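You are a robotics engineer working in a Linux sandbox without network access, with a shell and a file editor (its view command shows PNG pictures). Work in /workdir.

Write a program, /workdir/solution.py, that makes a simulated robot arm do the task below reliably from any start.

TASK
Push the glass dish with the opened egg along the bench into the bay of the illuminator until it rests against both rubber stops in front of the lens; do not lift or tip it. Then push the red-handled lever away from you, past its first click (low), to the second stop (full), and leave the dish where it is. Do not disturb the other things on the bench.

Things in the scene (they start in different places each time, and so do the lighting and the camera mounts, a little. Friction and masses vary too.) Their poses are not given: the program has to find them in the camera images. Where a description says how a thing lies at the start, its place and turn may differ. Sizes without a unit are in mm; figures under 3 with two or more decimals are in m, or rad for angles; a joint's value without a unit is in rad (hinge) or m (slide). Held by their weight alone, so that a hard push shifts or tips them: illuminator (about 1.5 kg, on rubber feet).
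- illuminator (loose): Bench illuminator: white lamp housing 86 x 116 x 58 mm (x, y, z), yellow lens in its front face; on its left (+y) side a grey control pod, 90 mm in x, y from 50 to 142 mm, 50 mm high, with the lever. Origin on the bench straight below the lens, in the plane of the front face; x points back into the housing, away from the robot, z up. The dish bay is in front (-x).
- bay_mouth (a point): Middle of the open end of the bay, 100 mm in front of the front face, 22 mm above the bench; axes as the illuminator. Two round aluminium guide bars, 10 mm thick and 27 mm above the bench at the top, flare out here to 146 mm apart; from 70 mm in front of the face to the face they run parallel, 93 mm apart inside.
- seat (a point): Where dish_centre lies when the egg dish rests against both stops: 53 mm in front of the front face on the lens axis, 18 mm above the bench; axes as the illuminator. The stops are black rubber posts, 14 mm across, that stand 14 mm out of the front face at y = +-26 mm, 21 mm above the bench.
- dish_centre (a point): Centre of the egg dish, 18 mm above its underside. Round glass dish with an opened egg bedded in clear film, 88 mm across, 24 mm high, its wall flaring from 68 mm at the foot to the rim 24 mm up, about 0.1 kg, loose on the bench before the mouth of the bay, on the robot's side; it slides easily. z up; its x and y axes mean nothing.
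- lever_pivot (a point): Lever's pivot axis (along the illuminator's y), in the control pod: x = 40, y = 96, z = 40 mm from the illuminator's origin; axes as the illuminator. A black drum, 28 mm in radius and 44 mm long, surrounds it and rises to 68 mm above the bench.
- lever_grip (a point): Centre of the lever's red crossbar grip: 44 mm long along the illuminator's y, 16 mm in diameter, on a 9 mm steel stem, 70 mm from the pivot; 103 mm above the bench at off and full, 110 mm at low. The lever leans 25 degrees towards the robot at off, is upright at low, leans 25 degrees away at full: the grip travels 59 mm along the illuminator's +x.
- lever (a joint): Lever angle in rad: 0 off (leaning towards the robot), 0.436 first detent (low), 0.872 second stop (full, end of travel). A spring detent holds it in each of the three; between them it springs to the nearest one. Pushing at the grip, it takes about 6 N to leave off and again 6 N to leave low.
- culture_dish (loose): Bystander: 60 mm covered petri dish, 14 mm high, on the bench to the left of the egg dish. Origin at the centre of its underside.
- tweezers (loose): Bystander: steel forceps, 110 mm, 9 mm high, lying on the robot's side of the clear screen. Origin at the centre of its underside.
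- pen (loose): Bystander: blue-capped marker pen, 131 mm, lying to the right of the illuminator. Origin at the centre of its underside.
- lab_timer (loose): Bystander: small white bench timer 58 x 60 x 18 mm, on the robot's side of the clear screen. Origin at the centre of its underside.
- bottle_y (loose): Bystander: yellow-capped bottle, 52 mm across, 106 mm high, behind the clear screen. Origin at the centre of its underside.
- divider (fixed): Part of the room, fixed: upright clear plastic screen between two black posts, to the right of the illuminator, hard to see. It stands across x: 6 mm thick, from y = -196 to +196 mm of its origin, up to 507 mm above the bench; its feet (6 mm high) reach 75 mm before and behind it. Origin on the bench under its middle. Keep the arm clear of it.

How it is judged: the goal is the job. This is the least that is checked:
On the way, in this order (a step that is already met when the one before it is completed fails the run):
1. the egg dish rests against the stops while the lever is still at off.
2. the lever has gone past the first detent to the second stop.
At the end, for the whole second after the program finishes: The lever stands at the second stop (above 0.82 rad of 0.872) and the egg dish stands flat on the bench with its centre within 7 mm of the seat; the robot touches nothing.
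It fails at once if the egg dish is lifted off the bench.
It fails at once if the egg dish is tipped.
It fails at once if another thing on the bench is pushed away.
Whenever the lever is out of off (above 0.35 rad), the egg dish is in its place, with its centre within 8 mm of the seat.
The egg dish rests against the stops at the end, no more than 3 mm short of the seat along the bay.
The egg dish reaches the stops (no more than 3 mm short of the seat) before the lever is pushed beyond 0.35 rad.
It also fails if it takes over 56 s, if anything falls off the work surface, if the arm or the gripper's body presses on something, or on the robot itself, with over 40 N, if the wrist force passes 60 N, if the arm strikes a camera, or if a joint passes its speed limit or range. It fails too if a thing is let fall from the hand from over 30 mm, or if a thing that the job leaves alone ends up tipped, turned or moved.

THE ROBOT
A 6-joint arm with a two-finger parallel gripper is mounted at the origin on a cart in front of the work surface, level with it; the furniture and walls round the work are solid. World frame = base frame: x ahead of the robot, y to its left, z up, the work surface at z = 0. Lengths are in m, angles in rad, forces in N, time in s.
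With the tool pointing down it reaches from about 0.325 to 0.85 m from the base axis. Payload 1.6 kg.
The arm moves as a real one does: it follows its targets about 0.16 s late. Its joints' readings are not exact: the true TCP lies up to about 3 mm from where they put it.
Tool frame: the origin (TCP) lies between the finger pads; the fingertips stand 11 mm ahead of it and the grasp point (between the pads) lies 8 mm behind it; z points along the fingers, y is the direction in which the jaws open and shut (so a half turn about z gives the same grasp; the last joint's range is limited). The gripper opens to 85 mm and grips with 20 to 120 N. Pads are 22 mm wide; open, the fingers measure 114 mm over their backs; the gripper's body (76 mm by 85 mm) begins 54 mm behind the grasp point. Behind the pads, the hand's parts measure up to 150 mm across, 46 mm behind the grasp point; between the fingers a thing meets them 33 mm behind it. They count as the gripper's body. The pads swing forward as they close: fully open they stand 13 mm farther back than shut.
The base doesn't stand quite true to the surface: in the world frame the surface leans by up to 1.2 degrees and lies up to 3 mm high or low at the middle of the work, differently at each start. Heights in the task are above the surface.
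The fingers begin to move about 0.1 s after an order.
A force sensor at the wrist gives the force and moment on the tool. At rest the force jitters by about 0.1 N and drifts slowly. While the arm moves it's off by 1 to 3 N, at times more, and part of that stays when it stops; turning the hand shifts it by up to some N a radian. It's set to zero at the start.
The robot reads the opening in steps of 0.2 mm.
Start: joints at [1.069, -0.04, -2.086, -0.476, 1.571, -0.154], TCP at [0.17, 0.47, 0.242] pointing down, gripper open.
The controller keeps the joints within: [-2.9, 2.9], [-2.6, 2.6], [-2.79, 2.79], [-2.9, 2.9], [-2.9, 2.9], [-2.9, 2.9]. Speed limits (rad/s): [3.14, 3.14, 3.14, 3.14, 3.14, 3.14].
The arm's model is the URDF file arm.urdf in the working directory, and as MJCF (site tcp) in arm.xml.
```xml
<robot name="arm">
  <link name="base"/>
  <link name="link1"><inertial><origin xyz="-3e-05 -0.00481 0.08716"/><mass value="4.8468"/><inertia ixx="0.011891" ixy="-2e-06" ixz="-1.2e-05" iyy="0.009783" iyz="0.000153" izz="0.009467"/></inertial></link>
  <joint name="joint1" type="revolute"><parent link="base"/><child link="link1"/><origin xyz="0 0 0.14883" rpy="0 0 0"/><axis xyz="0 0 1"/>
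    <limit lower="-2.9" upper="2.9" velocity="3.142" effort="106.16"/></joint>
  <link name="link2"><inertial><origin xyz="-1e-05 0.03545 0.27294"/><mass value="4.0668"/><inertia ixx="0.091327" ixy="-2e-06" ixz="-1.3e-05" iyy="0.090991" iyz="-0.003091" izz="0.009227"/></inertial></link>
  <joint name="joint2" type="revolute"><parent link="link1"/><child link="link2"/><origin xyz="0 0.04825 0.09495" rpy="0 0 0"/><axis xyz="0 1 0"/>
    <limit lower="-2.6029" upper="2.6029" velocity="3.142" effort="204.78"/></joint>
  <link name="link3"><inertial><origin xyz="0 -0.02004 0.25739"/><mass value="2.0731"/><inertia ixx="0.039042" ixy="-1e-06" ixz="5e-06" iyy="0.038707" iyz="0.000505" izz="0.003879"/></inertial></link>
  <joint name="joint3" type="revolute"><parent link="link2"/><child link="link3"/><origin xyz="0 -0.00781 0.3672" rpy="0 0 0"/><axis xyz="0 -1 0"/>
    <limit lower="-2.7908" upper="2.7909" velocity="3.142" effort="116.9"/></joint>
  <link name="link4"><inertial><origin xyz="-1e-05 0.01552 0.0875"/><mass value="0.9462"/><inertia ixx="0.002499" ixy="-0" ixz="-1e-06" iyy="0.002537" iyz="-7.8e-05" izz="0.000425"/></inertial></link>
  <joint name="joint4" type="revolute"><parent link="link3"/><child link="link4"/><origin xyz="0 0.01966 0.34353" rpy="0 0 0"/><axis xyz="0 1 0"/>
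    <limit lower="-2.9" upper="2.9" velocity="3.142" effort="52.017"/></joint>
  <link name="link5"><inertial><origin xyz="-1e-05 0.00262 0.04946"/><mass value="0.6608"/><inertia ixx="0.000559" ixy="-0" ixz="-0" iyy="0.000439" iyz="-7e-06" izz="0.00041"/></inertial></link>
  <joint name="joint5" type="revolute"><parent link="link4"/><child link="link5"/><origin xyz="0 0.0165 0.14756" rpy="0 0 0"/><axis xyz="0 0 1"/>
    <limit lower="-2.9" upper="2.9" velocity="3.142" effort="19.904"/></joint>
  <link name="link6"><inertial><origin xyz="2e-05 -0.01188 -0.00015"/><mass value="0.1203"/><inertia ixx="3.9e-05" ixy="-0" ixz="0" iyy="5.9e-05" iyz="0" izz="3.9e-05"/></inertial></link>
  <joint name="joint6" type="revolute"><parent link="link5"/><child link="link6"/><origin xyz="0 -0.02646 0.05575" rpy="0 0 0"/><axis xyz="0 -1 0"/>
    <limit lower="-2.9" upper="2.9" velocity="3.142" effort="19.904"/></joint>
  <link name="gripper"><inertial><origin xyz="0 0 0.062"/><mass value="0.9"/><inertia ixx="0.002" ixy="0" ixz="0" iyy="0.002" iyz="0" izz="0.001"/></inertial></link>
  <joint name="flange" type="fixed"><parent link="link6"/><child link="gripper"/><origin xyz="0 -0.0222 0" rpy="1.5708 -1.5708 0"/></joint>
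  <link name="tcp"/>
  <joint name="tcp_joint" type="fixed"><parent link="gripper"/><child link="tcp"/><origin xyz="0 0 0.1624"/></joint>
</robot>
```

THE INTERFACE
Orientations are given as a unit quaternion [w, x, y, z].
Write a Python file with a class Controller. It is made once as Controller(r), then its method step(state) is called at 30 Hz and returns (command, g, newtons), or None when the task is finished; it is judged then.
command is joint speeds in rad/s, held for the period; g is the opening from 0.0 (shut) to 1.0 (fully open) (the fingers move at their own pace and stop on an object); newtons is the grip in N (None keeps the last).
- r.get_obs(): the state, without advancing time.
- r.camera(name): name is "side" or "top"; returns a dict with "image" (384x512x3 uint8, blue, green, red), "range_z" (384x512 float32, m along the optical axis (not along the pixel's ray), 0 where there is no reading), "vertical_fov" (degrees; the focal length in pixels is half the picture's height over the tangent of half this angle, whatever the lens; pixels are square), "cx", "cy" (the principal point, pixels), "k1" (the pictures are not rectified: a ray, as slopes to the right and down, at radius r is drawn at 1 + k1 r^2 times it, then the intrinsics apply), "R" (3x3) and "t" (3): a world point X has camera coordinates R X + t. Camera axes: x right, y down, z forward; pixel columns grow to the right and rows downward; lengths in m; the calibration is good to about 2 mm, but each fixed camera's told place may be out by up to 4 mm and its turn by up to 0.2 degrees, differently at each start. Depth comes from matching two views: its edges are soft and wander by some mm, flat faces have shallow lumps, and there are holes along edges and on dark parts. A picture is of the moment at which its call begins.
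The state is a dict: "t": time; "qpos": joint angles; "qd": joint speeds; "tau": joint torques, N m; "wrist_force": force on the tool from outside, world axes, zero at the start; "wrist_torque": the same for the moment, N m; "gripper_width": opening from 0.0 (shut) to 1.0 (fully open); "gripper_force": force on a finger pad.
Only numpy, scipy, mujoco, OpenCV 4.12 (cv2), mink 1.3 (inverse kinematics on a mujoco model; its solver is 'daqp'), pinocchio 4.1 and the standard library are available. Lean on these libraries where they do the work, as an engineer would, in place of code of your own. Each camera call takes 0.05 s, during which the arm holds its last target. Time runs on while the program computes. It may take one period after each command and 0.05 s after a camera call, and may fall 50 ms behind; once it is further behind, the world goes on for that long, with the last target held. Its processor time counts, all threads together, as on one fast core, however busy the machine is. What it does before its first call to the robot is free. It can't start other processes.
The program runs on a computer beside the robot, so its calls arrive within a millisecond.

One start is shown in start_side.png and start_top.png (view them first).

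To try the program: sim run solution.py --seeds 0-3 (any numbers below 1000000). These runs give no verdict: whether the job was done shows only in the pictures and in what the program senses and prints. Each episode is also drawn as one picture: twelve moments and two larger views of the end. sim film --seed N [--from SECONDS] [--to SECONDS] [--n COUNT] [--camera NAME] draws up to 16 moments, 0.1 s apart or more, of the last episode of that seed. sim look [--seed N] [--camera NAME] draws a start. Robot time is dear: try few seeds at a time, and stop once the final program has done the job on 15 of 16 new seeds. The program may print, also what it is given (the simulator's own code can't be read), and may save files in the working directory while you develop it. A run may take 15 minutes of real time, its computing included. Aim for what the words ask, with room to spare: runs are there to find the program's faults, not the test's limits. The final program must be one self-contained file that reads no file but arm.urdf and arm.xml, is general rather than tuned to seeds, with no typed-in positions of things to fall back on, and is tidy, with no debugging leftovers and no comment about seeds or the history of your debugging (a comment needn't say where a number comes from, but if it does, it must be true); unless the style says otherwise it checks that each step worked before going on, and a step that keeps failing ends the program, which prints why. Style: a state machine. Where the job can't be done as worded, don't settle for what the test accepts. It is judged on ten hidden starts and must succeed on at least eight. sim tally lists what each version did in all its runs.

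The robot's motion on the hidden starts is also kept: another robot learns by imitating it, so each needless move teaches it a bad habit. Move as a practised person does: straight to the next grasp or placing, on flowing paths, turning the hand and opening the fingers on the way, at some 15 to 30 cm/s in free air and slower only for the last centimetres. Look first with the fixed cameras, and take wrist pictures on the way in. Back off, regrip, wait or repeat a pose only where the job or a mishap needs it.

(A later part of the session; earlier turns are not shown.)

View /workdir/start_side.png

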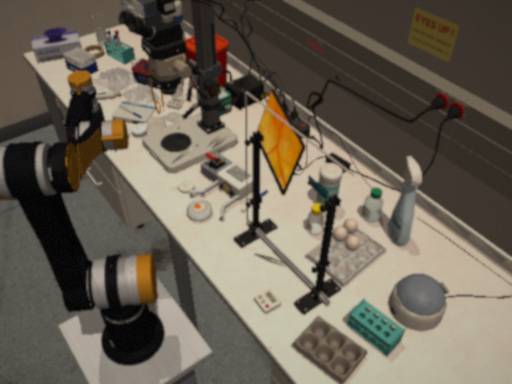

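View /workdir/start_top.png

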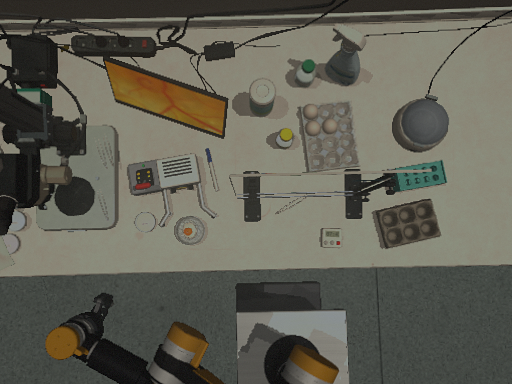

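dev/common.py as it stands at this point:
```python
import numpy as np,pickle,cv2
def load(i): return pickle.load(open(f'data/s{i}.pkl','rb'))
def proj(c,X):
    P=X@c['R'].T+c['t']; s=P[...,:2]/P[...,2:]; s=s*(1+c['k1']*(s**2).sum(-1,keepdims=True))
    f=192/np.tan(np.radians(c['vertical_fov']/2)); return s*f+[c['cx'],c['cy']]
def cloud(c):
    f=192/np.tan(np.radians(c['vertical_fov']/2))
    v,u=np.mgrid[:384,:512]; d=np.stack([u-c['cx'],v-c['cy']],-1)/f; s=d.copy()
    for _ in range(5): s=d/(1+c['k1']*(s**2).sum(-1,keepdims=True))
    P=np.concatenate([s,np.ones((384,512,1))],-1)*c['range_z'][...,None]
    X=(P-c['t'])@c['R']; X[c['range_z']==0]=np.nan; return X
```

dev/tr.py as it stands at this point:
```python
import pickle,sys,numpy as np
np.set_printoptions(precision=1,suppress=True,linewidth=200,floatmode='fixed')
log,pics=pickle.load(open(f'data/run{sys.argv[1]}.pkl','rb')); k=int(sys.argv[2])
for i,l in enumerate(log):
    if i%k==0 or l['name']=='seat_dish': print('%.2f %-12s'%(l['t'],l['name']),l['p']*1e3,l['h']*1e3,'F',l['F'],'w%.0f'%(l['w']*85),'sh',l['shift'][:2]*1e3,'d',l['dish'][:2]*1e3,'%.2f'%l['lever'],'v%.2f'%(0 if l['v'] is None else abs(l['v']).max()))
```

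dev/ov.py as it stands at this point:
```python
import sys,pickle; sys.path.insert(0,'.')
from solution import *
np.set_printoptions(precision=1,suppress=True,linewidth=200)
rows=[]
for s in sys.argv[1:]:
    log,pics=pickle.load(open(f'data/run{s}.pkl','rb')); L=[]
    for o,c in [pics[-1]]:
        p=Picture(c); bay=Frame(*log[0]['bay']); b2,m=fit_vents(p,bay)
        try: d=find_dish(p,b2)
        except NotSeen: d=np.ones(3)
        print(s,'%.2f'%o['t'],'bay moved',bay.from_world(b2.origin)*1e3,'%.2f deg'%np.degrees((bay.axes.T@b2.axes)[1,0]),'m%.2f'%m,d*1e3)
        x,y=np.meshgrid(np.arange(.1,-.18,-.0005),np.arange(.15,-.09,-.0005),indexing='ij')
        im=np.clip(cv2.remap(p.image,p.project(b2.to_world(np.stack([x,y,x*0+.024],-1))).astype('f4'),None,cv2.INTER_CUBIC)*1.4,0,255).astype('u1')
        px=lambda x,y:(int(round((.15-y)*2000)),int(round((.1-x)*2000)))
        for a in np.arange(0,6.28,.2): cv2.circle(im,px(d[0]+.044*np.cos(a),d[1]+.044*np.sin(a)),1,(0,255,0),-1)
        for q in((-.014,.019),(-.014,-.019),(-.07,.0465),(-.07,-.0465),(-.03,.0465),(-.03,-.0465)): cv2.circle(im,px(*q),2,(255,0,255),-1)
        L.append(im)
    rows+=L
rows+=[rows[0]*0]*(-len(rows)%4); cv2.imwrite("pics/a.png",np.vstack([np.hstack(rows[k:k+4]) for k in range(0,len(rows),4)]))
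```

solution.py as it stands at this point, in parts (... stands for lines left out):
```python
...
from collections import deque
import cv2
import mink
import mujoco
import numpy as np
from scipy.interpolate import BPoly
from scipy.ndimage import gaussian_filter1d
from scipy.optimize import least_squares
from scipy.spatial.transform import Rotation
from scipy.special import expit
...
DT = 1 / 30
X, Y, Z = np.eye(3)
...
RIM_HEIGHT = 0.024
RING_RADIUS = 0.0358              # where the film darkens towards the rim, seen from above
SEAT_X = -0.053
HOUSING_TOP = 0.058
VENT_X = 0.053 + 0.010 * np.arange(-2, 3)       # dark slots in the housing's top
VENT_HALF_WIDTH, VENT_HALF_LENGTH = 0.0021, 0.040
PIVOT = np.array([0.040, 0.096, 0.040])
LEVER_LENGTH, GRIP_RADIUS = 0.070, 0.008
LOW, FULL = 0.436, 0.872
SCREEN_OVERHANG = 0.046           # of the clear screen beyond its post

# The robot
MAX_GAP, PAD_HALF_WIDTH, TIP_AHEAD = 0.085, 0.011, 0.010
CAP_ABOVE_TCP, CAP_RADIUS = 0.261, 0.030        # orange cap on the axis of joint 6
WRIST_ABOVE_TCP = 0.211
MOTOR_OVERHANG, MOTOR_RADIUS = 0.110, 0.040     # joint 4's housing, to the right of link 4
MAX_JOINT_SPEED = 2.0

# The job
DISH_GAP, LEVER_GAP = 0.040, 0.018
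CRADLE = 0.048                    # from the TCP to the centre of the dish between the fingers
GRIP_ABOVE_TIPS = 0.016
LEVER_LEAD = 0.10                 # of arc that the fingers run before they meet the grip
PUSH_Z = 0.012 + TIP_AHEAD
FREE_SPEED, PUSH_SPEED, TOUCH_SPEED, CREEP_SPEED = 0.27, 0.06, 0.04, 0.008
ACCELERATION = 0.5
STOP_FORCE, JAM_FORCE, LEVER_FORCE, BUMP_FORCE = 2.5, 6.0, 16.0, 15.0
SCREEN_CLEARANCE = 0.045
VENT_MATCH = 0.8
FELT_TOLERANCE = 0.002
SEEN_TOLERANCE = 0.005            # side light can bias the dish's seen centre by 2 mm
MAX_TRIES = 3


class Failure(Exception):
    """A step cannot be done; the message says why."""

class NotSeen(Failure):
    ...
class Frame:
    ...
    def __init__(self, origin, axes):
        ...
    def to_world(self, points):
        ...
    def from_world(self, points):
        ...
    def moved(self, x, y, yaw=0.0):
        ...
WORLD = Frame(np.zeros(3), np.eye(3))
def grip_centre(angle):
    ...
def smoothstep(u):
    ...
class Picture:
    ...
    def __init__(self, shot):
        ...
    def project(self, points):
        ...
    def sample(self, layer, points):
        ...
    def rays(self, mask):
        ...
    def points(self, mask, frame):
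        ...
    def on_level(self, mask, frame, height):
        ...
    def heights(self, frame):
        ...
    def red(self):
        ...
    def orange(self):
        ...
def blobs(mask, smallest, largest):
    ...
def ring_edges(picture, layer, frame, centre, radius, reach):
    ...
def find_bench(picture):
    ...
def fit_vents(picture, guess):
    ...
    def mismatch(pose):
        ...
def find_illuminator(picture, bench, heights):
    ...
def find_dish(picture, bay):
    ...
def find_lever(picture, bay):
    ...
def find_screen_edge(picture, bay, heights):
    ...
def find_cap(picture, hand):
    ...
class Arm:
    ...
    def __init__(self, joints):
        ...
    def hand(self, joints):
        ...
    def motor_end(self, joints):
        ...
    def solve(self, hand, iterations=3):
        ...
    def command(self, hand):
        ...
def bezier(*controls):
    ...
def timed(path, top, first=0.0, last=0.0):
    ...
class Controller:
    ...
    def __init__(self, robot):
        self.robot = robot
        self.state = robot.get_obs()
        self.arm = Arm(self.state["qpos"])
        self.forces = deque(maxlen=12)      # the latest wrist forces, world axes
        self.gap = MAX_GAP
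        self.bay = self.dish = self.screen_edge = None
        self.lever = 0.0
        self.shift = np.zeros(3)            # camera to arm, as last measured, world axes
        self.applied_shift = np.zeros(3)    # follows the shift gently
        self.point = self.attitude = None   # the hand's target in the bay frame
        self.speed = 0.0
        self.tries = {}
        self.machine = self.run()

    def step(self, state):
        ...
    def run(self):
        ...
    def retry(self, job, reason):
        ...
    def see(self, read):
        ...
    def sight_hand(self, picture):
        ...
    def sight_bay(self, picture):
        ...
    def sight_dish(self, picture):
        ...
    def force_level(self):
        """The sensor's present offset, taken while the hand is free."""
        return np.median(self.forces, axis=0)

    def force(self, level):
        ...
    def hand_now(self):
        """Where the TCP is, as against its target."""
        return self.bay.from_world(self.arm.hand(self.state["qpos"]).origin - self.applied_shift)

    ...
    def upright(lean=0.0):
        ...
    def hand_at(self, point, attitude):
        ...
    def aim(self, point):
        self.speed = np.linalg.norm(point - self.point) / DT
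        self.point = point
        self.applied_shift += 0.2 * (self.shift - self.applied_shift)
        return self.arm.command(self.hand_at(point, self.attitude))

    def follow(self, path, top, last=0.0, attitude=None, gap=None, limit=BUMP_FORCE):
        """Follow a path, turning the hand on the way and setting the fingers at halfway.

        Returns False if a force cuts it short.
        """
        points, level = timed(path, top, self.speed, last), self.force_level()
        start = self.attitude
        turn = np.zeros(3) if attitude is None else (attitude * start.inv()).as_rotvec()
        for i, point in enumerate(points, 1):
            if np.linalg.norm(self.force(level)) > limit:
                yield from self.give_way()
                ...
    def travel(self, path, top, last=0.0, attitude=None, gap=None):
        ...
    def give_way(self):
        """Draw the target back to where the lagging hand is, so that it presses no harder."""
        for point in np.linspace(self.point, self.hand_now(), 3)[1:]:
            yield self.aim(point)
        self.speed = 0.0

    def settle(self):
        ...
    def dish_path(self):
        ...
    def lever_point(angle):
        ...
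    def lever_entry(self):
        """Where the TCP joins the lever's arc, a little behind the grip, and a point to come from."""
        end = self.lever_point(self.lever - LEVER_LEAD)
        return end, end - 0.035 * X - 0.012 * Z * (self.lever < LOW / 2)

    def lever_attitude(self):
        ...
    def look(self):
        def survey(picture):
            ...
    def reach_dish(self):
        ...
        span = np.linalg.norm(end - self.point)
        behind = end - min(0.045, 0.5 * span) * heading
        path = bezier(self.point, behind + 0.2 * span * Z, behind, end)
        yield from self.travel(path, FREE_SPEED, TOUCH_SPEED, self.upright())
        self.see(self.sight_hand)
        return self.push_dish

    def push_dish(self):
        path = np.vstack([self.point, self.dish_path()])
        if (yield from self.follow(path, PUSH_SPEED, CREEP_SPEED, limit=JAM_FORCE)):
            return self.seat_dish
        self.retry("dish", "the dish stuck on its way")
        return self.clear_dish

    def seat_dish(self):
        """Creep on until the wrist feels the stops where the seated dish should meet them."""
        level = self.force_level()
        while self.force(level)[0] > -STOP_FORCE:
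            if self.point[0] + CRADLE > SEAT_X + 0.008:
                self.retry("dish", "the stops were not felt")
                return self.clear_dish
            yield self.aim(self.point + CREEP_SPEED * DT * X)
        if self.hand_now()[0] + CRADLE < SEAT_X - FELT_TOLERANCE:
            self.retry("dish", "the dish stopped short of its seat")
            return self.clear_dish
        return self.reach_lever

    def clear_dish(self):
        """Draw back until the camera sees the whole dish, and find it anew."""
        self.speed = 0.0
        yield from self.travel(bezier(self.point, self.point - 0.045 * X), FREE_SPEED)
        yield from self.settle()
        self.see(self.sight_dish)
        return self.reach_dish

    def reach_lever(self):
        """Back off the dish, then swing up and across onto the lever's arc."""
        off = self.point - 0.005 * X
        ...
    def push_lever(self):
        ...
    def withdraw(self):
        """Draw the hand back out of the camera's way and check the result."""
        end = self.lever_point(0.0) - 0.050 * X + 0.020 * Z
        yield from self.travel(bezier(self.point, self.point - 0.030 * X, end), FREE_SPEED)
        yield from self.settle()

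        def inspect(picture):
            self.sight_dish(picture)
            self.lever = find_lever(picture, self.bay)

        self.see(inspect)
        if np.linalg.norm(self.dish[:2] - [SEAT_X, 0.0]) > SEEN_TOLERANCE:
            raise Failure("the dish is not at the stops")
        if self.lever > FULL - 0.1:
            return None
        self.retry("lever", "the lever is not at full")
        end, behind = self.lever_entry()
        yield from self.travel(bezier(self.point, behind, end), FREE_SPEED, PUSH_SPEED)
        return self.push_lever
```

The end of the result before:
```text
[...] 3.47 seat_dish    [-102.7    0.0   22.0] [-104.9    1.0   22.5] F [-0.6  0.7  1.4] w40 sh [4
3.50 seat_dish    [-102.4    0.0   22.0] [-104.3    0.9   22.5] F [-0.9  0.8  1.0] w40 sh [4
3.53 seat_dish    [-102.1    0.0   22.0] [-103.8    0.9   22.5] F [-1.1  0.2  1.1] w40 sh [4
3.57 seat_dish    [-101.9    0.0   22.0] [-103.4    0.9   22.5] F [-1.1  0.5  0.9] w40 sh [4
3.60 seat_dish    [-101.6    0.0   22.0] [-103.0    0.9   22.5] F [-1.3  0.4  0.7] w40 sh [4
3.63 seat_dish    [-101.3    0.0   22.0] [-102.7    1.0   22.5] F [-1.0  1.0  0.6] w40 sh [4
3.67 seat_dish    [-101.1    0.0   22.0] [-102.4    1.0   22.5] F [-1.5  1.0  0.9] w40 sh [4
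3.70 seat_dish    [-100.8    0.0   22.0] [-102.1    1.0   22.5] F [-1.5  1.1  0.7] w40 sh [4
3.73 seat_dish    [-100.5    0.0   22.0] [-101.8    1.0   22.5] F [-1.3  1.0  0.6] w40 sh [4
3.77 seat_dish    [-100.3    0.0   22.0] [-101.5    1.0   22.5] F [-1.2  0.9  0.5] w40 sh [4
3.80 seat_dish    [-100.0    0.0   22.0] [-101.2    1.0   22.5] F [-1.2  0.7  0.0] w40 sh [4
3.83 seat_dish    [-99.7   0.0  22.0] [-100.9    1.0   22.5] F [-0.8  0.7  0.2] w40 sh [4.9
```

```bash
cd /workdir; cat > dev/clear.py <<'E'
import sys,pickle; sys.path.insert(0,'.')
from solution import *
a=Arm(np.zeros(6))
for s in sys.argv[1:]:
    log,_=pickle.load(open(f'data/run{s}.pkl','rb')); e=log[0]['edge']; best=(9,); top=0
    for l in log:
        h=a.hand(l['q']); b=a.data.body('link4'); R=b.xmat.reshape(3,3)
        th=np.linspace(0,6.28,40); P=np.concatenate([b.xpos-k*R[:,1]+r*(np.cos(th)[:,None]*R[:,0]+np.sin(th)[:,None]*R[:,2]) for k in(.11,.08,.05) for r in(.04,.02)])
        d=np.maximum(abs(P[:,0]-e[0]-.01)-.013,0); d=np.hypot(d,np.maximum(P[:,1]-e[1],0)).min()
        if d<best[0]: best=(d,l['name'])
        if h.origin[0]>.4: top=max(top,h.to_world(-.261*Z)[1]+.03)
    print(s,'screen %.0f mm'%(best[0]*1e3),best[1],'cap left edge y=%.3f'%top)
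E
python3 dev/clear.py 0 9 10 11 12 7
```

```text
0 screen 50 mm withdraw cap left edge y=0.458
9 screen 40 mm withdraw cap left edge y=0.459
10 screen 33 mm withdraw cap left edge y=0.446
11 screen 49 mm withdraw cap left edge y=0.423
12 screen 52 mm withdraw cap left edge y=0.476
7 screen 41 mm withdraw cap left edge y=0.455
```

```bash
cd /workdir; python3 - <<'E'
s=open('solution.py').read()
def rep(a,b):
    global s
    assert s.count(a)==1,a; s=s.replace(a,b)
def between(a,b,new):
    global s
    i=s.index(a); j=s.index(b,i) if b else len(s); s=s[:i]+new+s[j:]
rep('2.5, 6.0, 16.0, 15.0','3.0, 7.0, 20.0, 15.0')
rep('MAX_JOINT_SPEED = 2.0','MAX_JOINT_SPEED = 2.0\nLAG = 5                           # periods by which the arm follows its target')
rep('''        self.speed = 0.0
        self.tries = {}''','''        self.trail = deque(maxlen=LAG)      # the latest such points
        self.trim = 0.0                     # makes up for the servos' error across the bay
        self.speed = 0.0
        self.tries = {}''')
rep('''        self.point = point
        self.applied_shift += 0.2 * (self.shift - self.applied_shift)
        return self.arm.command(self.hand_at(point, self.attitude))
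''','''        self.point = point
        self.trail.append(point)
        self.applied_shift += 0.2 * (self.shift - self.applied_shift)
        return self.arm.command(self.hand_at(point + self.trim * Y, self.attitude))

    def trimmed(self, motion):
        """Run a slow motion, steering out the hand's sideways error from its path."""
        while True:
            error = self.trail[0][1] - self.hand_now()[1]
            self.trim = np.clip(self.trim + 0.08 * error, -0.003, 0.003)
            try:
                yield next(motion)
            except StopIteration as end:
                return end.value
''')
between('    def push_dish','    def clear_dish','''    def push_dish(self):
        """Steer the dish onto the bay's axis and up to the stops."""
        path = np.vstack([self.point, self.dish_path()])
        push = self.follow(path, PUSH_SPEED, CREEP_SPEED, limit=JAM_FORCE)
        if (yield from self.trimmed(push)):
            return self.seat_dish
        self.retry("dish", "the dish stuck on its way")
        return self.clear_dish

    def seat_dish(self):
        """Creep on until the wrist feels the stops where the seated dish should meet them."""
        level = self.force_level()
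        while True:
            depth = self.hand_now()[0] + CRADLE - SEAT_X
            resistance = -self.force(level)[0]
            if depth > -FELT_TOLERANCE and resistance > STOP_FORCE:
                return self.reach_lever
            if resistance > 1.5 * STOP_FORCE:
                self.retry("dish", "the dish stopped short of its seat")
                return self.clear_dish
            if depth > 0.008:
                self.retry("dish", "the stops were not felt")
                return self.clear_dish
            yield self.aim(self.point + CREEP_SPEED * DT * X)

''')
rep('''        if np.linalg.norm(self.dish[:2] - [SEAT_X, 0.0]) > SEEN_TOLERANCE:''','''        if max(SEAT_X - self.dish[0], abs(self.dish[1])) > SEEN_TOLERANCE:''')
rep("side light can bias the dish's seen centre by 2 mm","side light biases the dish's seen centre by some mm")
open('solution.py','w').write(s)
E
cat > dev/stress.py <<'E'
import sys,collections; sys.path.insert(0,'.')
from common import load
from solution import *
rng=np.random.default_rng(0); bad=collections.Counter(); n=0; err=[]
def surv(c,hand):
    p=Picture(c); sh,sc=find_cap(p,hand); p.depth=p.depth*sc; b=find_bench(p); h=p.heights(b); bay=find_illuminator(p,b,h)
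    return np.r_[sh[:2],bay.origin,bay.to_world(find_dish(p,bay))[:2],find_screen_edge(p,bay,h),find_lever(p,bay)*.07]
for i in range(16):
    d=load(i); a=Arm(d['st']['qpos']); hand=a.hand(a.target); ref=surv(d['top'],hand)
    for k in range(8):
        c=dict(d['top2']); g=rng.uniform(.7,1.3); w=rng.uniform(.94,1.06,3); hz=rng.uniform(0,.1)
        c['image']=np.clip((c['image']*(1-hz)+hz*130)*g*w+rng.normal(0,2,c['image'].shape),0,255).astype('u1'); n+=1
        try: err.append(abs(surv(c,hand)-ref))
        except NotSeen as e: bad[str(e)]+=1; print(i,round(g,2),w.round(2),round(hz,2),e)
print(n,bad,(np.max(err,0)*1e3).round(1))
for i in range(16):
    p=Picture(load(i)['top']); b=find_bench(p); bay=find_illuminator(p,b,p.heights(b)); a=Arm(load(i)['st']['qpos']); hand=a.hand(a.target)
    out=[]
    def at(P):
        u,v=p.project(P).round().astype(int); return [int(np.median(L[v-1:v+2,u-1:u+2])) for L in(p.hue,p.saturation,p.value)]
    y=[q for q in (p.on_level(m,bay,.034).mean(0) for m in blobs(p.orange(),20,120)) if -.2<q[0]<-.05 and abs(q[1])<.05][0]
    print(i,'yolk',at(bay.to_world(y)),'grip',at(bay.to_world(grip_centre(0.02))),'cap',at(hand.to_world(-.261*Z)))
E
python3 dev/stress.py
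```

```text
128 Counter() [ 0.1  0.3  0.2  0.2  1.7  0.3  0.4 16.8  4.5  0.7]
0 yolk [13, 235, 160] grip [1, 216, 140] cap [19, 191, 124]
1 yolk [13, 212, 158] grip [2, 228, 141] cap [18, 204, 121]
2 yolk [13, 221, 167] grip [1, 214, 131] cap [19, 189, 135]
3 yolk [12, 196, 173] grip [1, 220, 131] cap [19, 189, 124]
4 yolk [17, 196, 146] grip [2, 222, 148] cap [19, 200, 143]
5 yolk [17, 193, 143] grip [2, 220, 146] cap [19, 204, 141]
6 yolk [16, 179, 131] grip [1, 173, 133] cap [19, 196, 127]
7 yolk [14, 176, 133] grip [1, 215, 133] cap [19, 202, 118]
8 yolk [18, 200, 147] grip [2, 214, 149] cap [20, 195, 144]
9 yolk [17, 219, 149] grip [1, 217, 136] cap [19, 200, 134]
10 yolk [11, 168, 168] grip [2, 178, 136] cap [19, 199, 126]
11 yolk [12, 207, 160] grip [1, 212, 132] cap [19, 201, 118]
12 yolk [13, 181, 149] grip [1, 217, 132] cap [19, 197, 128]
13 yolk [11, 167, 160] grip [2, 180, 145] cap [19, 197, 120]
14 yolk [14, 239, 173] grip [1, 218, 153] cap [19, 201, 127]
15 yolk [17, 165, 150] grip [1, 171, 150] cap [19, 195, 144]
```

```bash
cd /workdir; cat solution.py dev/wrap.py > dev/fault.py; cat >> dev/fault.py <<'E'

class Controller(Controller):
    def push_dish(s):
        if 'dish' not in s.tries: s.shift=s.shift+s.bay.axes@[0,.009,0]
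        return (yield from super().push_dish())
    def push_lever(s):
        if 'lever' not in s.tries:
            yield from s.follow(s.lever_point(np.linspace(-.1,.42,50)),PUSH_SPEED,limit=20); return s.withdraw
        return (yield from super().push_lever())
E
sim run dev/fault.py --seeds 3 ; mv data/r_*.pkl data/run903.pkl; python3 dev/tr.py 903 3 | sed -n '18,200p' | cut -c1-135; python3 dev/ov.py 903
```

```text
seed 3: ran (10.17 s)
  peaks (forces smoothed over 0.04 s; joint_speed as a share of its limit): {'wrist_N': 11.27, 'joint_speed': 0.34}
  printed:
    Trying again: the lever is not at full.
    Done: the dish is at the stops and the lever at full.
    data/r_1799220030133304607.pkl
seed 3 drawn, picture: /workdir/pics/film_31_3.png
1 run
1.75 reach_dish   [-201.2   -3.7   26.6] [-220.8    8.4   52.6] F [ 0.5 -2.7  0.4] w40 sh [-1.4  3.5] d [-130.3   -2.7] 0.02 v0.46
1.85 reach_dish   [-190.7   -3.6   22.6] [-210.6    0.9   37.9] F [-0.5 -3.1 -0.4] w40 sh [-1.4  3.5] d [-130.3   -2.7] 0.02 v0.26
1.95 reach_dish   [-184.3   -3.2   22.0] [-199.7   -2.2   28.9] F [ 0.6 -3.1 -0.6] w40 sh [-1.4  3.5] d [-130.3   -2.7] 0.02 v0.14
2.10 push_dish    [-178.7   -2.7   22.0] [-187.6   -7.3   24.6] F [-0.6 -1.3  0.0] w40 sh [-1.8 13.6] d [-130.3   -2.7] 0.02 v0.24
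2.20 push_dish    [-172.8   -2.3   22.0] [-182.8   -7.7   23.5] F [-0.2 -0.8 -0.6] w40 sh [-1.8 13.6] d [-130.3   -2.7] 0.02 v0.21
2.30 push_dish    [-166.8   -1.9   22.0] [-177.1   -5.3   23.1] F [ 0.5 -1.7  0.0] w40 sh [-1.8 13.6] d [-130.3   -2.7] 0.02 v0.19
2.40 push_dish    [-160.9   -1.5   22.0] [-171.3   -2.5   22.9] F [-0.5 -1.5  1.5] w40 sh [-1.8 13.6] d [-130.3   -2.7] 0.02 v0.17
2.50 push_dish    [-154.9   -1.2   22.0] [-165.4   -0.4   22.7] F [-0.6 -1.9 -0.2] w40 sh [-1.8 13.6] d [-130.3   -2.7] 0.02 v0.16
2.60 push_dish    [-149.0   -0.9   22.0] [-159.8    1.2   22.6] F [-0.3 -0.8 -0.8] w40 sh [-1.8 13.6] d [-130.3   -2.7] 0.02 v0.16
2.70 push_dish    [-143.0   -0.6   22.0] [-154.0    1.8   22.5] F [-0.1 -0.8 -1.1] w40 sh [-1.8 13.6] d [-130.3   -2.7] 0.02 v0.16
2.80 push_dish    [-137.1   -0.4   22.0] [-148.1    2.0   22.5] F [-0.2 -1.6 -0.5] w40 sh [-1.8 13.6] d [-130.3   -2.7] 0.02 v0.16
2.90 push_dish    [-131.1   -0.2   22.0] [-142.2    1.7   22.4] F [-1.9 -1.0 -0.6] w40 sh [-1.8 13.6] d [-130.3   -2.7] 0.02 v0.16
3.00 push_dish    [-125.1   -0.1   22.0] [-135.9    0.5   22.4] F [-1.0 -1.6 -0.4] w40 sh [-1.8 13.6] d [-130.3   -2.7] 0.02 v0.16
3.10 push_dish    [-119.2   -0.0   22.0] [-129.8    0.1   22.5] F [-1.7 -1.2 -0.6] w40 sh [-1.8 13.6] d [-130.3   -2.7] 0.02 v0.17
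3.20 push_dish    [-113.2   -0.0   22.0] [-123.8   -0.1   22.5] F [-0.5 -1.4 -0.4] w40 sh [-1.8 13.6] d [-130.3   -2.7] 0.02 v0.17
3.30 push_dish    [-107.3   -0.0   22.0] [-117.8   -0.1   22.5] F [-0.0 -1.4 -0.5] w40 sh [-1.8 13.6] d [-130.3   -2.7] 0.02 v0.17
3.40 push_dish    [-104.0    0.0   22.0] [-111.9   -0.1   22.5] F [-0.8 -1.3 -0.7] w40 sh [-1.8 13.6] d [-130.3   -2.7] 0.02 v0.05
3.43 seat_dish    [-103.7    0.0   22.0] [-110.0   -0.1   22.5] F [-1.1 -0.9  0.2] w40 sh [-1.8 13.6] d [-130.3   -2.7] 0.02 v0.02
3.47 seat_dish    [-103.5    0.0   22.0] [-108.3   -0.1   22.5] F [-0.3 -1.0 -0.4] w40 sh [-1.8 13.6] d [-130.3   -2.7] 0.02 v0.02
3.50 seat_dish    [-103.2    0.0   22.0] [-106.9   -0.0   22.5] F [-0.2 -1.4 -0.2] w40 sh [-1.8 13.6] d [-130.3   -2.7] 0.02 v0.02
3.53 seat_dish    [-102.9    0.0   22.0] [-105.8   -0.0   22.5] F [-0.1 -0.7 -0.4] w40 sh [-1.8 13.6] d [-130.3   -2.7] 0.02 v0.02
3.57 seat_dish    [-102.7    0.0   22.0] [-105.0   -0.0   22.5] F [-0.6 -0.8  0.1] w40 sh [-1.8 13.6] d [-130.3   -2.7] 0.02 v0.02
3.60 seat_dish    [-102.4    0.0   22.0] [-104.4   -0.0   22.5] F [-1.0 -1.1 -0.1] w40 sh [-1.8 13.6] d [-130.3   -2.7] 0.02 v0.02
3.63 seat_dish    [-102.1    0.0   22.0] [-104.0   -0.1   22.4] F [-1.2 -1.7 -0.3] w40 sh [-1.8 13.6] d [-130.3   -2.7] 0.02 v0.02
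3.67 seat_dish    [-101.9    0.0   22.0] [-103.7   -0.1   22.3] F [-2.3 -1.8  0.7] w40 sh [-1.8 13.6] d [-130.3   -2.7] 0.02 v0.02
3.70 seat_dish    [-101.6    0.0   22.0] [-103.5   -0.1   22.3] F [-3.2 -2.0  1.0] w40 sh [-1.8 13.6] d [-130.3   -2.7] 0.02 v0.02
3.73 seat_dish    [-101.3    0.0   22.0] [-103.2   -0.1   22.2] F [-4.1 -2.4  2.0] w40 sh [-1.8 13.6] d [-130.3   -2.7] 0.02 v0.02
3.77 seat_dish    [-101.1    0.0   22.0] [-103.0   -0.1   22.2] F [-4.4 -2.4  2.2] w40 sh [-1.8 13.6] d [-130.3   -2.7] 0.02 v0.02
3.80 reach_lever  [-101.6    0.0   22.0] [-102.8   -0.1   22.1] F [-4.1 -2.2  1.3] w40 sh [-1.8 13.6] d [-130.3   -2.7] 0.02 v0.04
3.90 reach_lever  [-105.6    0.0   22.0] [-101.8    0.0   22.3] F [-2.1 -1.7 -0.6] w40 sh [-1.8 13.6] d [-130.3   -2.7] 0.02 v0.15
4.00 reach_lever  [-109.6    0.4   25.8] [-102.3   -0.1   22.1] F [ 0.2 -1.6 -0.2] w40 sh [-1.8 13.6] d [-130.3   -2.7] 0.02 v0.26
4.10 reach_lever  [-110.0    3.0   35.9] [-105.7   -0.3   23.3] F [ 0.0 -1.2 -0.2] w40 sh [-1.8 13.6] d [-130.3   -2.7] 0.02 v0.54
4.20 reach_lever  [-105.9   10.0   49.3] [-108.3    1.0   29.2] F [ 2.2 -1.0 -0.9] w40 sh [-1.8 13.6] d [-130.3   -2.7] 0.02 v0.76
4.30 reach_lever  [-96.7  22.5  63.0] [-108.7    4.8   38.6] F [ 0.3 -1.8 -0.4] w40 sh [-1.8 13.6] d [-130.3   -2.7] 0.02 v0.85
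4.40 reach_lever  [-82.2  40.4  74.7] [-103.2   13.3   51.1] F [ 0.2 -1.8  0.0] w40 sh [-1.8 13.6] d [-130.3   -2.7] 0.02 v0.84
4.50 reach_lever  [-64.9  59.9  82.5] [-92.9  27.4  63.6] F [-0.9 -0.6 -0.4] w36 sh [-1.8 13.6] d [-130.3   -2.7] 0.02 v0.91
4.60 reach_lever  [-48.2  76.4  86.9] [-77.9  44.9  75.1] F [-0.2  0.0  0.7] w22 sh [-1.8 13.6] d [-130.3   -2.7] 0.02 v0.78
4.70 reach_lever  [-33.6  88.0  89.6] [-61.6  63.2  83.2] F [ 1.1 -0.5  1.4] w18 sh [-1.8 13.6] d [-130.3   -2.7] 0.02 v0.61
4.80 reach_lever  [-21.6  94.4  92.0] [-46.6  79.0  88.0] F [ 0.1 -0.3 -2.6] w18 sh [-1.8 13.6] d [-130.3   -2.7] 0.02 v0.42
4.90 reach_lever  [-13.5  96.0  94.3] [-33.1  89.5  91.1] F [-0.4  0.7 -1.0] w18 sh [-1.8 13.6] d [-130.3   -2.7] 0.02 v0.22
5.00 push_lever   [-9.8 96.0 96.7] [-22.4  95.0  93.7] F [ 0.4 -0.9 -0.7] w18 sh [-1.8 13.6] d [-130.3   -2.7] 0.02 v0.17
5.10 push_lever   [-4.7 96.0 99.6] [-15.5  96.5  95.7] F [-0.2 -1.8 -0.5] w18 sh [-1.8 13.6] d [-130.3   -2.7] 0.02 v0.17
5.20 push_lever   [  0.6  96.0 102.1] [-9.7 96.6 98.2] F [-0.5 -1.0 -0.6] w18 sh [-1.8 13.6] d [-130.3   -2.7] 0.02 v0.18
5.30 push_lever   [  6.1  96.0 104.2] [ -4.8  96.9 100.4] F [-5.5 -3.4  2.1] w18 sh [-1.8 13.6] d [-130.3   -2.7] 0.02 v0.19
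5.40 push_lever   [ 11.8  96.0 105.8] [  0.0  97.0 102.5] F [-9.6 -4.8  5.8] w18 sh [-1.8 13.6] d [-130.3   -2.7] 0.02 v0.19
5.50 push_lever   [ 17.5  96.0 107.0] [  6.3  96.9 105.1] F [-3.1 -2.8  2.0] w18 sh [-1.8 13.6] d [-130.3   -2.7] 0.02 v0.18
5.60 push_lever   [ 19.9  96.0 107.4] [ 12.8  96.5 106.7] F [ 0.2 -0.6 -0.2] w18 sh [-1.8 13.6] d [-130.3   -2.7] 0.02 v0.03
5.70 withdraw     [ 17.4  96.0 107.4] [ 17.3  96.2 107.5] F [ 0.1 -0.3  0.3] w18 sh [-1.8 13.6] d [-130.3   -2.7] 0.02 v0.13
5.80 withdraw     [ 10.0  96.0 107.6] [ 18.3  96.2 107.6] F [ 0.2 -0.8 -0.3] w18 sh [-1.8 13.6] d [-130.3   -2.7] 0.02 v0.29
5.90 withdraw     [ -2.4  96.0 108.5] [ 15.2  95.4 106.6] F [-0.5 -0.4 -0.6] w18 sh [-1.8 13.6] d [-130.3   -2.7] 0.02 v0.43
6.00 withdraw     [-19.6  96.0 110.5] [  6.7  95.3 107.1] F [-0.7 -0.8 -0.9] w18 sh [-1.8 13.6] d [-130.3   -2.7] 0.02 v0.55
6.10 withdraw     [-36.7  96.0 113.2] [ -6.5  95.4 108.6] F [ 0.8 -1.8 -0.2] w18 sh [-1.8 13.6] d [-130.3   -2.7] 0.02 v0.44
6.20 withdraw     [-48.9  96.0 115.5] [-22.7  95.6 110.8] F [-0.9 -2.2 -0.1] w18 sh [-1.8 13.6] d [-130.3   -2.7] 0.02 v0.29
6.30 withdraw     [-56.1  96.0 116.9] [-37.5  95.8 113.3] F [-0.7 -0.5  0.1] w18 sh [-1.8 13.6] d [-130.3   -2.7] 0.02 v0.15
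6.40 withdraw     [-58.6  96.0 117.5] [-49.0  96.8 115.4] F [ 0.7  0.0 -1.4] w18 sh [-1.8 13.6] d [-130.3   -2.7] 0.02 v0.03
6.50 withdraw     [-58.2  96.0 117.4] [-55.3  96.7 116.8] F [-0.6 -0.9  0.1] w18 sh [-1.8 13.6] d [-52.3  -0.3] 0.46 v0.02
6.65 withdraw     [-54.2  96.0 116.3] [-57.9  96.4 117.6] F [ 0.1 -0.6 -0.1] w18 sh [-1.8 13.6] d [-52.3  -0.3] 0.46 v0.15
6.75 withdraw     [-45.0  96.0 114.0] [-57.3  96.1 117.5] F [ 0.1 -0.5  0.2] w18 sh [-1.8 13.6] d [-52.3  -0.3] 0.46 v0.29
6.85 withdraw     [-30.8  96.0 111.1] [-51.9  97.0 116.9] F [-0.8 -0.7 -0.7] w18 sh [-1.8 13.6] d [-52.3  -0.3] 0.46 v0.45
6.95 withdraw     [-12.3  96.0 108.3] [-41.4  97.0 114.5] F [-0.6 -0.3 -0.9] w18 sh [-1.8 13.6] d [-52.3  -0.3] 0.46 v0.55
7.05 withdraw     [  3.1  96.0 107.0] [-26.5  97.0 111.7] F [ 0.8 -1.0 -0.2] w18 sh [-1.8 13.6] d [-52.3  -0.3] 0.46 v0.42
7.15 withdraw     [ 13.4  96.0 106.7] [ -9.9  96.5 109.5] F [ 1.7 -0.6 -2.3] w18 sh [-1.8 13.6] d [-52.3  -0.3] 0.46 v0.27
7.25 push_lever   [ 19.7  96.0 107.3] [  4.2  95.5 108.3] F [ 1.1 -1.5 -0.4] w18 sh [-1.8 13.6] d [-52.3  -0.3] 0.46 v0.20
7.35 push_lever   [ 25.7  96.0 107.9] [ 13.6  95.5 108.0] F [-0.2 -0.9 -0.2] w18 sh [-1.8 13.6] d [-52.3  -0.3] 0.46 v0.20
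7.45 push_lever   [ 31.8  96.0 107.9] [ 20.6  95.7 108.3] F [-0.1 -0.7 -0.1] w18 sh [-1.8 13.6] d [-52.3  -0.3] 0.46 v0.20
7.55 push_lever   [ 37.8  96.0 107.4] [ 26.6  96.0 108.5] F [-5.0 -3.4  3.0] w18 sh [-1.8 13.6] d [-52.3  -0.3] 0.46 v0.20
7.65 push_lever   [ 43.7  96.0 106.3] [ 32.6  96.0 108.4] F [-5.9 -3.6  3.7] w18 sh [-1.8 13.6] d [-52.3  -0.3] 0.46 v0.19
7.75 push_lever   [ 47.7  96.0 105.3] [ 38.9  96.3 107.8] F [-0.1 -1.4 -0.3] w18 sh [-1.8 13.6] d [-52.3  -0.3] 0.46 v0.08
7.85 withdraw     [ 46.9  96.0 105.2] [ 44.3  96.1 106.7] F [-0.2 -2.0 -0.0] w18 sh [-1.8 13.6] d [-52.3  -0.3] 0.46 v0.07
7.95 withdraw     [ 41.2  96.0 105.4] [ 46.5  96.1 106.0] F [ 0.2 -0.9 -0.1] w18 sh [-1.8 13.6] d [-52.3  -0.3] 0.46 v0.25
8.05 withdraw     [ 30.5  96.0 106.0] [ 45.2  95.6 105.2] F [ 0.9 -1.5 -0.1] w18 sh [-1.8 13.6] d [-52.3  -0.3] 0.46 v0.40
8.15 withdraw     [ 14.9  96.0 107.4] [ 38.3  95.2 104.6] F [ 0.5 -1.3 -0.1] w18 sh [-1.8 13.6] d [-52.3  -0.3] 0.46 v0.54
8.25 withdraw     [ -5.5  96.0 109.7] [ 26.7  95.3 105.7] F [-0.3 -0.1 -0.4] w18 sh [-1.8 13.6] d [-52.3  -0.3] 0.46 v0.67
8.35 withdraw     [-25.8  96.0 112.5] [ 10.4  95.4 107.5] F [ 1.3 -1.2  0.5] w18 sh [-1.8 13.6] d [-52.3  -0.3] 0.46 v0.54
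8.45 withdraw     [-41.2  96.0 114.8] [ -9.0  95.6 110.0] F [ 0.3 -1.4  0.1] w18 sh [-1.8 13.6] d [-52.3  -0.3] 0.46 v0.39
8.55 withdraw     [-51.8  96.0 116.4] [-27.0  95.9 112.5] F [ 0.8 -1.2 -0.5] w18 sh [-1.8 13.6] d [-52.3  -0.3] 0.46 v0.25
8.65 withdraw     [-57.5  96.0 117.3] [-41.8  96.9 114.7] F [ 0.3 -0.2  0.6] w18 sh [-1.8 13.6] d [-52.3  -0.3] 0.46 v0.11
8.75 withdraw     [-58.6  96.0 117.5] [-51.5  96.9 116.2] F [-0.6 -0.5 -0.7] w18 sh [-1.8 13.6] d [-52.3  -0.3] 0.46 v0.00
903 8.82 bay moved [-0.4 -0.2 -0. ] 0.10 deg m0.96 [-51.8   0.3  24. ]
```

```bash
cd /workdir; python3 - <<'E'
s=open('solution.py').read()
def rep(a,b):
    global s
    assert s.count(a)==1,a; s=s.replace(a,b)
rep('''        self.trail.append(point)
        self.applied_shift += 0.2 * (self.shift - self.applied_shift)
''','''        self.applied_shift += 0.2 * (self.shift - self.applied_shift)
        self.trail.append(self.bay.to_world(point) + self.applied_shift)
''')
rep('''            error = self.trail[0][1] - self.hand_now()[1]
''','''            due = self.bay.from_world(self.trail[0] - self.applied_shift)
            error = due[1] - self.hand_now()[1]
''')
rep('# the latest such points','# the latest targets, world frame')
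rep('"""Where the TCP is, as against its target."""','"""Where the joints\' readings put the TCP."""')
rep('"""Where the TCP joins the lever\'s arc, a little behind the grip, and a point to come from."""','"""Where the TCP joins the lever\'s arc, behind the grip, and a point to come from."""')
rep('"""The sensor\'s present offset, taken while the hand is free."""','"""The force sensor\'s present offset."""')
open('solution.py','w').write(s)
E
cat solution.py dev/wrap.py > dev/fault.py; cat >> dev/fault.py <<'E'

class Controller(Controller):
    def force(s,level):
        f=super().force(level)
        return f-9*X if 'dish' not in s.tries and -.125<s.hand_now()[0]<-.1 and s.point[2]<.025 else f
E
sim run dev/fault.py --seeds 10 ; mv data/r_*.pkl data/run910.pkl;  python3 dev/ov.py 910; sed -n '/^class Controller/,$p' solution.py
```

```text
seed 10: ran (10.02 s)
  peaks (forces smoothed over 0.04 s; joint_speed as a share of its limit): {'wrist_N': 10.38, 'joint_speed': 0.32}
  printed:
    Trying again: the dish stuck on its way.
    Done: the dish is at the stops and the lever at full.
    data/r_1799220073193291283.pkl
seed 10 drawn, picture: /workdir/pics/film_32_10.png
1 run
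910 8.67 bay moved [-0.3 -0.1 -0. ] 0.12 deg m0.97 [-53.3   1.2  24. ]
class Controller:
    """State machine. A state is a generator: it yields one command for each period
    and returns the next state.

    look -> reach_dish -> push_dish -> seat_dish -> reach_lever -> push_lever -> withdraw
    A dish that is not seated, or a lever that is not at full, is tried again.
    """

    def __init__(self, robot):
        self.robot = robot
        self.state = robot.get_obs()
        self.arm = Arm(self.state["qpos"])
        self.forces = deque(maxlen=12)      # the latest wrist forces, world axes
        self.gap = MAX_GAP
        self.bay = self.dish = self.screen_edge = None
        self.lever = 0.0
        self.shift = np.zeros(3)            # camera to arm, as last measured, world axes
        self.applied_shift = np.zeros(3)    # follows the shift gently
        self.point = self.attitude = None   # the hand's target in the bay frame
        self.trail = deque(maxlen=LAG)      # the latest targets, world frame
        self.trim = 0.0                     # makes up for the servos' error across the bay
        self.speed = 0.0
        self.tries = {}
        self.machine = self.run()

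    def step(self, state):
        self.state = state
        self.forces.append(np.array(state["wrist_force"]))
        speeds = next(self.machine, None)
        return None if speeds is None else (speeds, self.gap / MAX_GAP, 20.0)

    def run(self):
        state = self.look
        try:
            while state is not None:
                state = yield from state()
            print("Done: the dish is at the stops and the lever at full.")
        except Failure as reason:
            print(f"Stopped in {state.__name__}: {reason}.")

    def retry(self, job, reason):
        self.tries[job] = self.tries.get(job, 1) + 1
        if self.tries[job] > MAX_TRIES:
            raise Failure(f"{reason}, after {MAX_TRIES} tries")
        print(f"Trying again: {reason}.")

    # -- sensing

    def see(self, read):
        """What a function reads from a new picture; taken again if it shows nothing."""
        for _ in range(MAX_TRIES):
            self.state = self.robot.get_obs()
            try:
                return read(Picture(self.robot.camera("top")))
            except NotSeen as reason:
                missing = reason
        raise missing

    def sight_hand(self, picture):
        """Renew the shift and correct the picture's depth, if the cap is in view."""
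        try:
            self.shift, scale = find_cap(picture, self.arm.hand(self.state["qpos"]))
            picture.depth = picture.depth * scale
        except NotSeen as reason:
            print(f"Note: {reason}.")

    def sight_bay(self, picture):
        """Renew the illuminator's place, if its vents are in view; the hand's target stays."""
        bay, match = fit_vents(picture, self.bay)
        if match > VENT_MATCH:
            self.point = bay.from_world(self.bay.to_world(self.point))
            self.attitude = Rotation.from_matrix(bay.axes.T @ self.bay.axes) * self.attitude
            self.bay = bay

    def sight_dish(self, picture):
        self.sight_bay(picture)
        self.dish = find_dish(picture, self.bay)

    def force_level(self):
        """The force sensor's present offset."""
        return np.median(self.forces, axis=0)

    def force(self, level):
        return (self.forces[-1] - level) @ self.bay.axes

    def hand_now(self):
        """Where the joints' readings put the TCP."""
        return self.bay.from_world(self.arm.hand(self.state["qpos"]).origin - self.applied_shift)

    # -- moving

    @staticmethod
    def upright(lean=0.0):
        """Fingers down and jaws across the bay, the wrist leaning to the left."""
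        return Rotation.from_rotvec((np.pi - lean) * X)

    def hand_at(self, point, attitude):
        return Frame(self.bay.to_world(point) + self.applied_shift,
                     self.bay.axes @ attitude.as_matrix())

    def aim(self, point):
        self.speed = np.linalg.norm(point - self.point) / DT
        self.point = point
        self.applied_shift += 0.2 * (self.shift - self.applied_shift)
        self.trail.append(self.bay.to_world(point) + self.applied_shift)
        return self.arm.command(self.hand_at(point + self.trim * Y, self.attitude))

    def trimmed(self, motion):
        """Run a slow motion, steering out the hand's sideways error from its path."""
        while True:
            due = self.bay.from_world(self.trail[0] - self.applied_shift)
            error = due[1] - self.hand_now()[1]
            self.trim = np.clip(self.trim + 0.08 * error, -0.003, 0.003)
            try:
                yield next(motion)
            except StopIteration as end:
                return end.value

    def follow(self, path, top, last=0.0, attitude=None, gap=None, limit=BUMP_FORCE):
        """Follow a path, turning the hand on the way and setting the fingers at halfway.

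        Returns False if a force cuts it short.
        """
        points, level = timed(path, top, self.speed, last), self.force_level()
        start = self.attitude
        turn = np.zeros(3) if attitude is None else (attitude * start.inv()).as_rotvec()
        for i, point in enumerate(points, 1):
            if np.linalg.norm(self.force(level)) > limit:
                yield from self.give_way()
                return False
            if gap is not None and i > len(points) / 2:
                self.gap = gap
            self.attitude = Rotation.from_rotvec(turn * smoothstep(i / len(points) / 0.85)) * start
            yield self.aim(point)
        self.speed = last
        return True

    def travel(self, path, top, last=0.0, attitude=None, gap=None):
        """Follow a path through free air."""
        if not (yield from self.follow(path, top, last, attitude, gap)):
            raise Failure("the hand met something on its way")

    def give_way(self):
        """Draw the target back to where the lagging hand is, so that it presses no harder."""
        for point in np.linspace(self.point, self.hand_now(), 3)[1:]:
            yield self.aim(point)
        self.speed = 0.0

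    def settle(self):
        """Let the hand catch up with its target."""
        for _ in range(15):
            if np.linalg.norm(self.hand_now() - self.point) < 0.004:
                break
            yield self.aim(self.point)

    # -- planning

    def dish_path(self):
        """The TCP's path that brings the dish onto the axis and close to the stops."""
        start = np.r_[self.dish[:2], PUSH_Z]
        end = np.array([SEAT_X - 0.003, 0.0, PUSH_Z])
        start[0] = min(start[0], end[0] - 0.004)
        run = (end[0] - start[0]) * X
        return bezier(start, end - 0.52 * run, end - 0.28 * run, end) - CRADLE * X

    @staticmethod
    def lever_point(angle):
        """The TCP's place when the fingers touch the grip at a lever angle.

        The fingers rise as the grip turns, so that it rolls on them and does not drag.
        """
        roll = GRIP_RADIUS * np.asarray(angle)[..., None]
        return (grip_centre(angle) - (GRIP_RADIUS + PAD_HALF_WIDTH) * X
                + (TIP_AHEAD - GRIP_ABOVE_TIPS + roll) * Z)

    def lever_entry(self):
        """Where the TCP joins the lever's arc, behind the grip, and a point to come from."""
        end = self.lever_point(self.lever - LEVER_LEAD)
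        return end, end - 0.035 * X - 0.012 * Z * (self.lever < LOW / 2)

    def lever_attitude(self):
        """Lean the hand as far as it takes to keep joint 4's housing clear of the screen."""
        joints = self.arm.solve(self.hand_at(self.lever_point(FULL), self.upright()), 10)
        room = np.linalg.norm(self.arm.motor_end(joints)[:2] - self.screen_edge)
        lack = SCREEN_CLEARANCE + MOTOR_RADIUS / 2 - room
        return self.upright(np.clip(lack / WRIST_ABOVE_TCP, 0.0, 0.25))

    # -- states

    def look(self):
        def survey(picture):
            self.sight_hand(picture)
            bench = find_bench(picture)
            heights = picture.heights(bench)
            self.bay = find_illuminator(picture, bench, heights)
            self.dish = find_dish(picture, self.bay)
            self.lever = find_lever(picture, self.bay)
            self.screen_edge = find_screen_edge(picture, self.bay, heights)

        self.see(survey)
        if self.lever > LOW / 2:
            raise Failure("the lever is not at off")
        hand = self.arm.hand(self.arm.target)
        self.applied_shift = self.shift.copy()
        self.point = self.bay.from_world(hand.origin - self.shift)
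        self.attitude = Rotation.from_matrix(self.bay.axes.T @ hand.axes)
        yield np.zeros(6)
        return self.reach_dish

    def reach_dish(self):
        """Swing down behind the dish, narrowing the fingers on the way."""
        self.gap = DISH_GAP
        touch, onward = self.dish_path()[:2]
        heading = (onward - touch) / np.linalg.norm(onward - touch)
        end = touch - 0.006 * heading
        span = np.linalg.norm(end - self.point)
        behind = end - min(0.045, 0.5 * span) * heading
        path = bezier(self.point, behind + 0.2 * span * Z, behind, end)
        yield from self.travel(path, FREE_SPEED, TOUCH_SPEED, self.upright())
        self.see(self.sight_hand)
        return self.push_dish

    def push_dish(self):
        """Steer the dish onto the bay's axis and up to the stops."""
        path = np.vstack([self.point, self.dish_path()])
        push = self.follow(path, PUSH_SPEED, CREEP_SPEED, limit=JAM_FORCE)
        if (yield from self.trimmed(push)):
            return self.seat_dish
        self.retry("dish", "the dish stuck on its way")
        return self.clear_dish

    def seat_dish(self):
        """Creep on until the wrist feels the stops where the seated dish should meet them."""
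        level = self.force_level()
        while True:
            depth = self.hand_now()[0] + CRADLE - SEAT_X
            resistance = -self.force(level)[0]
            if depth > -FELT_TOLERANCE and resistance > STOP_FORCE:
                return self.reach_lever
            if resistance > 1.5 * STOP_FORCE:
                self.retry("dish", "the dish stopped short of its seat")
                return self.clear_dish
            if depth > 0.008:
                self.retry("dish", "the stops were not felt")
                return self.clear_dish
            yield self.aim(self.point + CREEP_SPEED * DT * X)

    def clear_dish(self):
        """Draw back until the camera sees the whole dish, and find it anew."""
        self.speed = 0.0
        yield from self.travel(bezier(self.point, self.point - 0.045 * X), FREE_SPEED)
        yield from self.settle()
        self.see(self.sight_dish)
        return self.reach_dish

    def reach_lever(self):
        """Back off the dish, then swing up and across onto the lever's arc."""
        off = self.point - 0.005 * X
        end, behind = self.lever_entry()
        swing = bezier(off, off - 0.012 * X, np.r_[off[:2], end[2]] - 0.005 * X, behind, end)
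        self.speed = 0.0
        yield from self.travel(np.vstack([self.point, swing]), FREE_SPEED, PUSH_SPEED,
                               self.lever_attitude(), LEVER_GAP)
        return self.push_lever

    def push_lever(self):
        """Push through both clicks; the last detent draws the lever onto its stop."""
        arc = self.lever_point(np.linspace(self.lever - LEVER_LEAD, FULL - 0.04, 80))
        yield from self.follow(arc, PUSH_SPEED, limit=LEVER_FORCE)
        return self.withdraw

    def withdraw(self):
        """Draw the hand back out of the camera's way and check the result."""
        end = self.lever_point(0.0) - 0.050 * X + 0.020 * Z
        yield from self.travel(bezier(self.point, self.point - 0.030 * X, end), FREE_SPEED)
        yield from self.settle()

        def inspect(picture):
            self.sight_dish(picture)
            self.lever = find_lever(picture, self.bay)

        self.see(inspect)
        if max(SEAT_X - self.dish[0], abs(self.dish[1])) > SEEN_TOLERANCE:
            raise Failure("the dish is not at the stops")
        if self.lever > FULL - 0.1:
            return None
        self.retry("lever", "the lever is not at full")
        end, behind = self.lever_entry()
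        yield from self.travel(bezier(self.point, behind, end), FREE_SPEED, PUSH_SPEED)
        return self.push_lever
```

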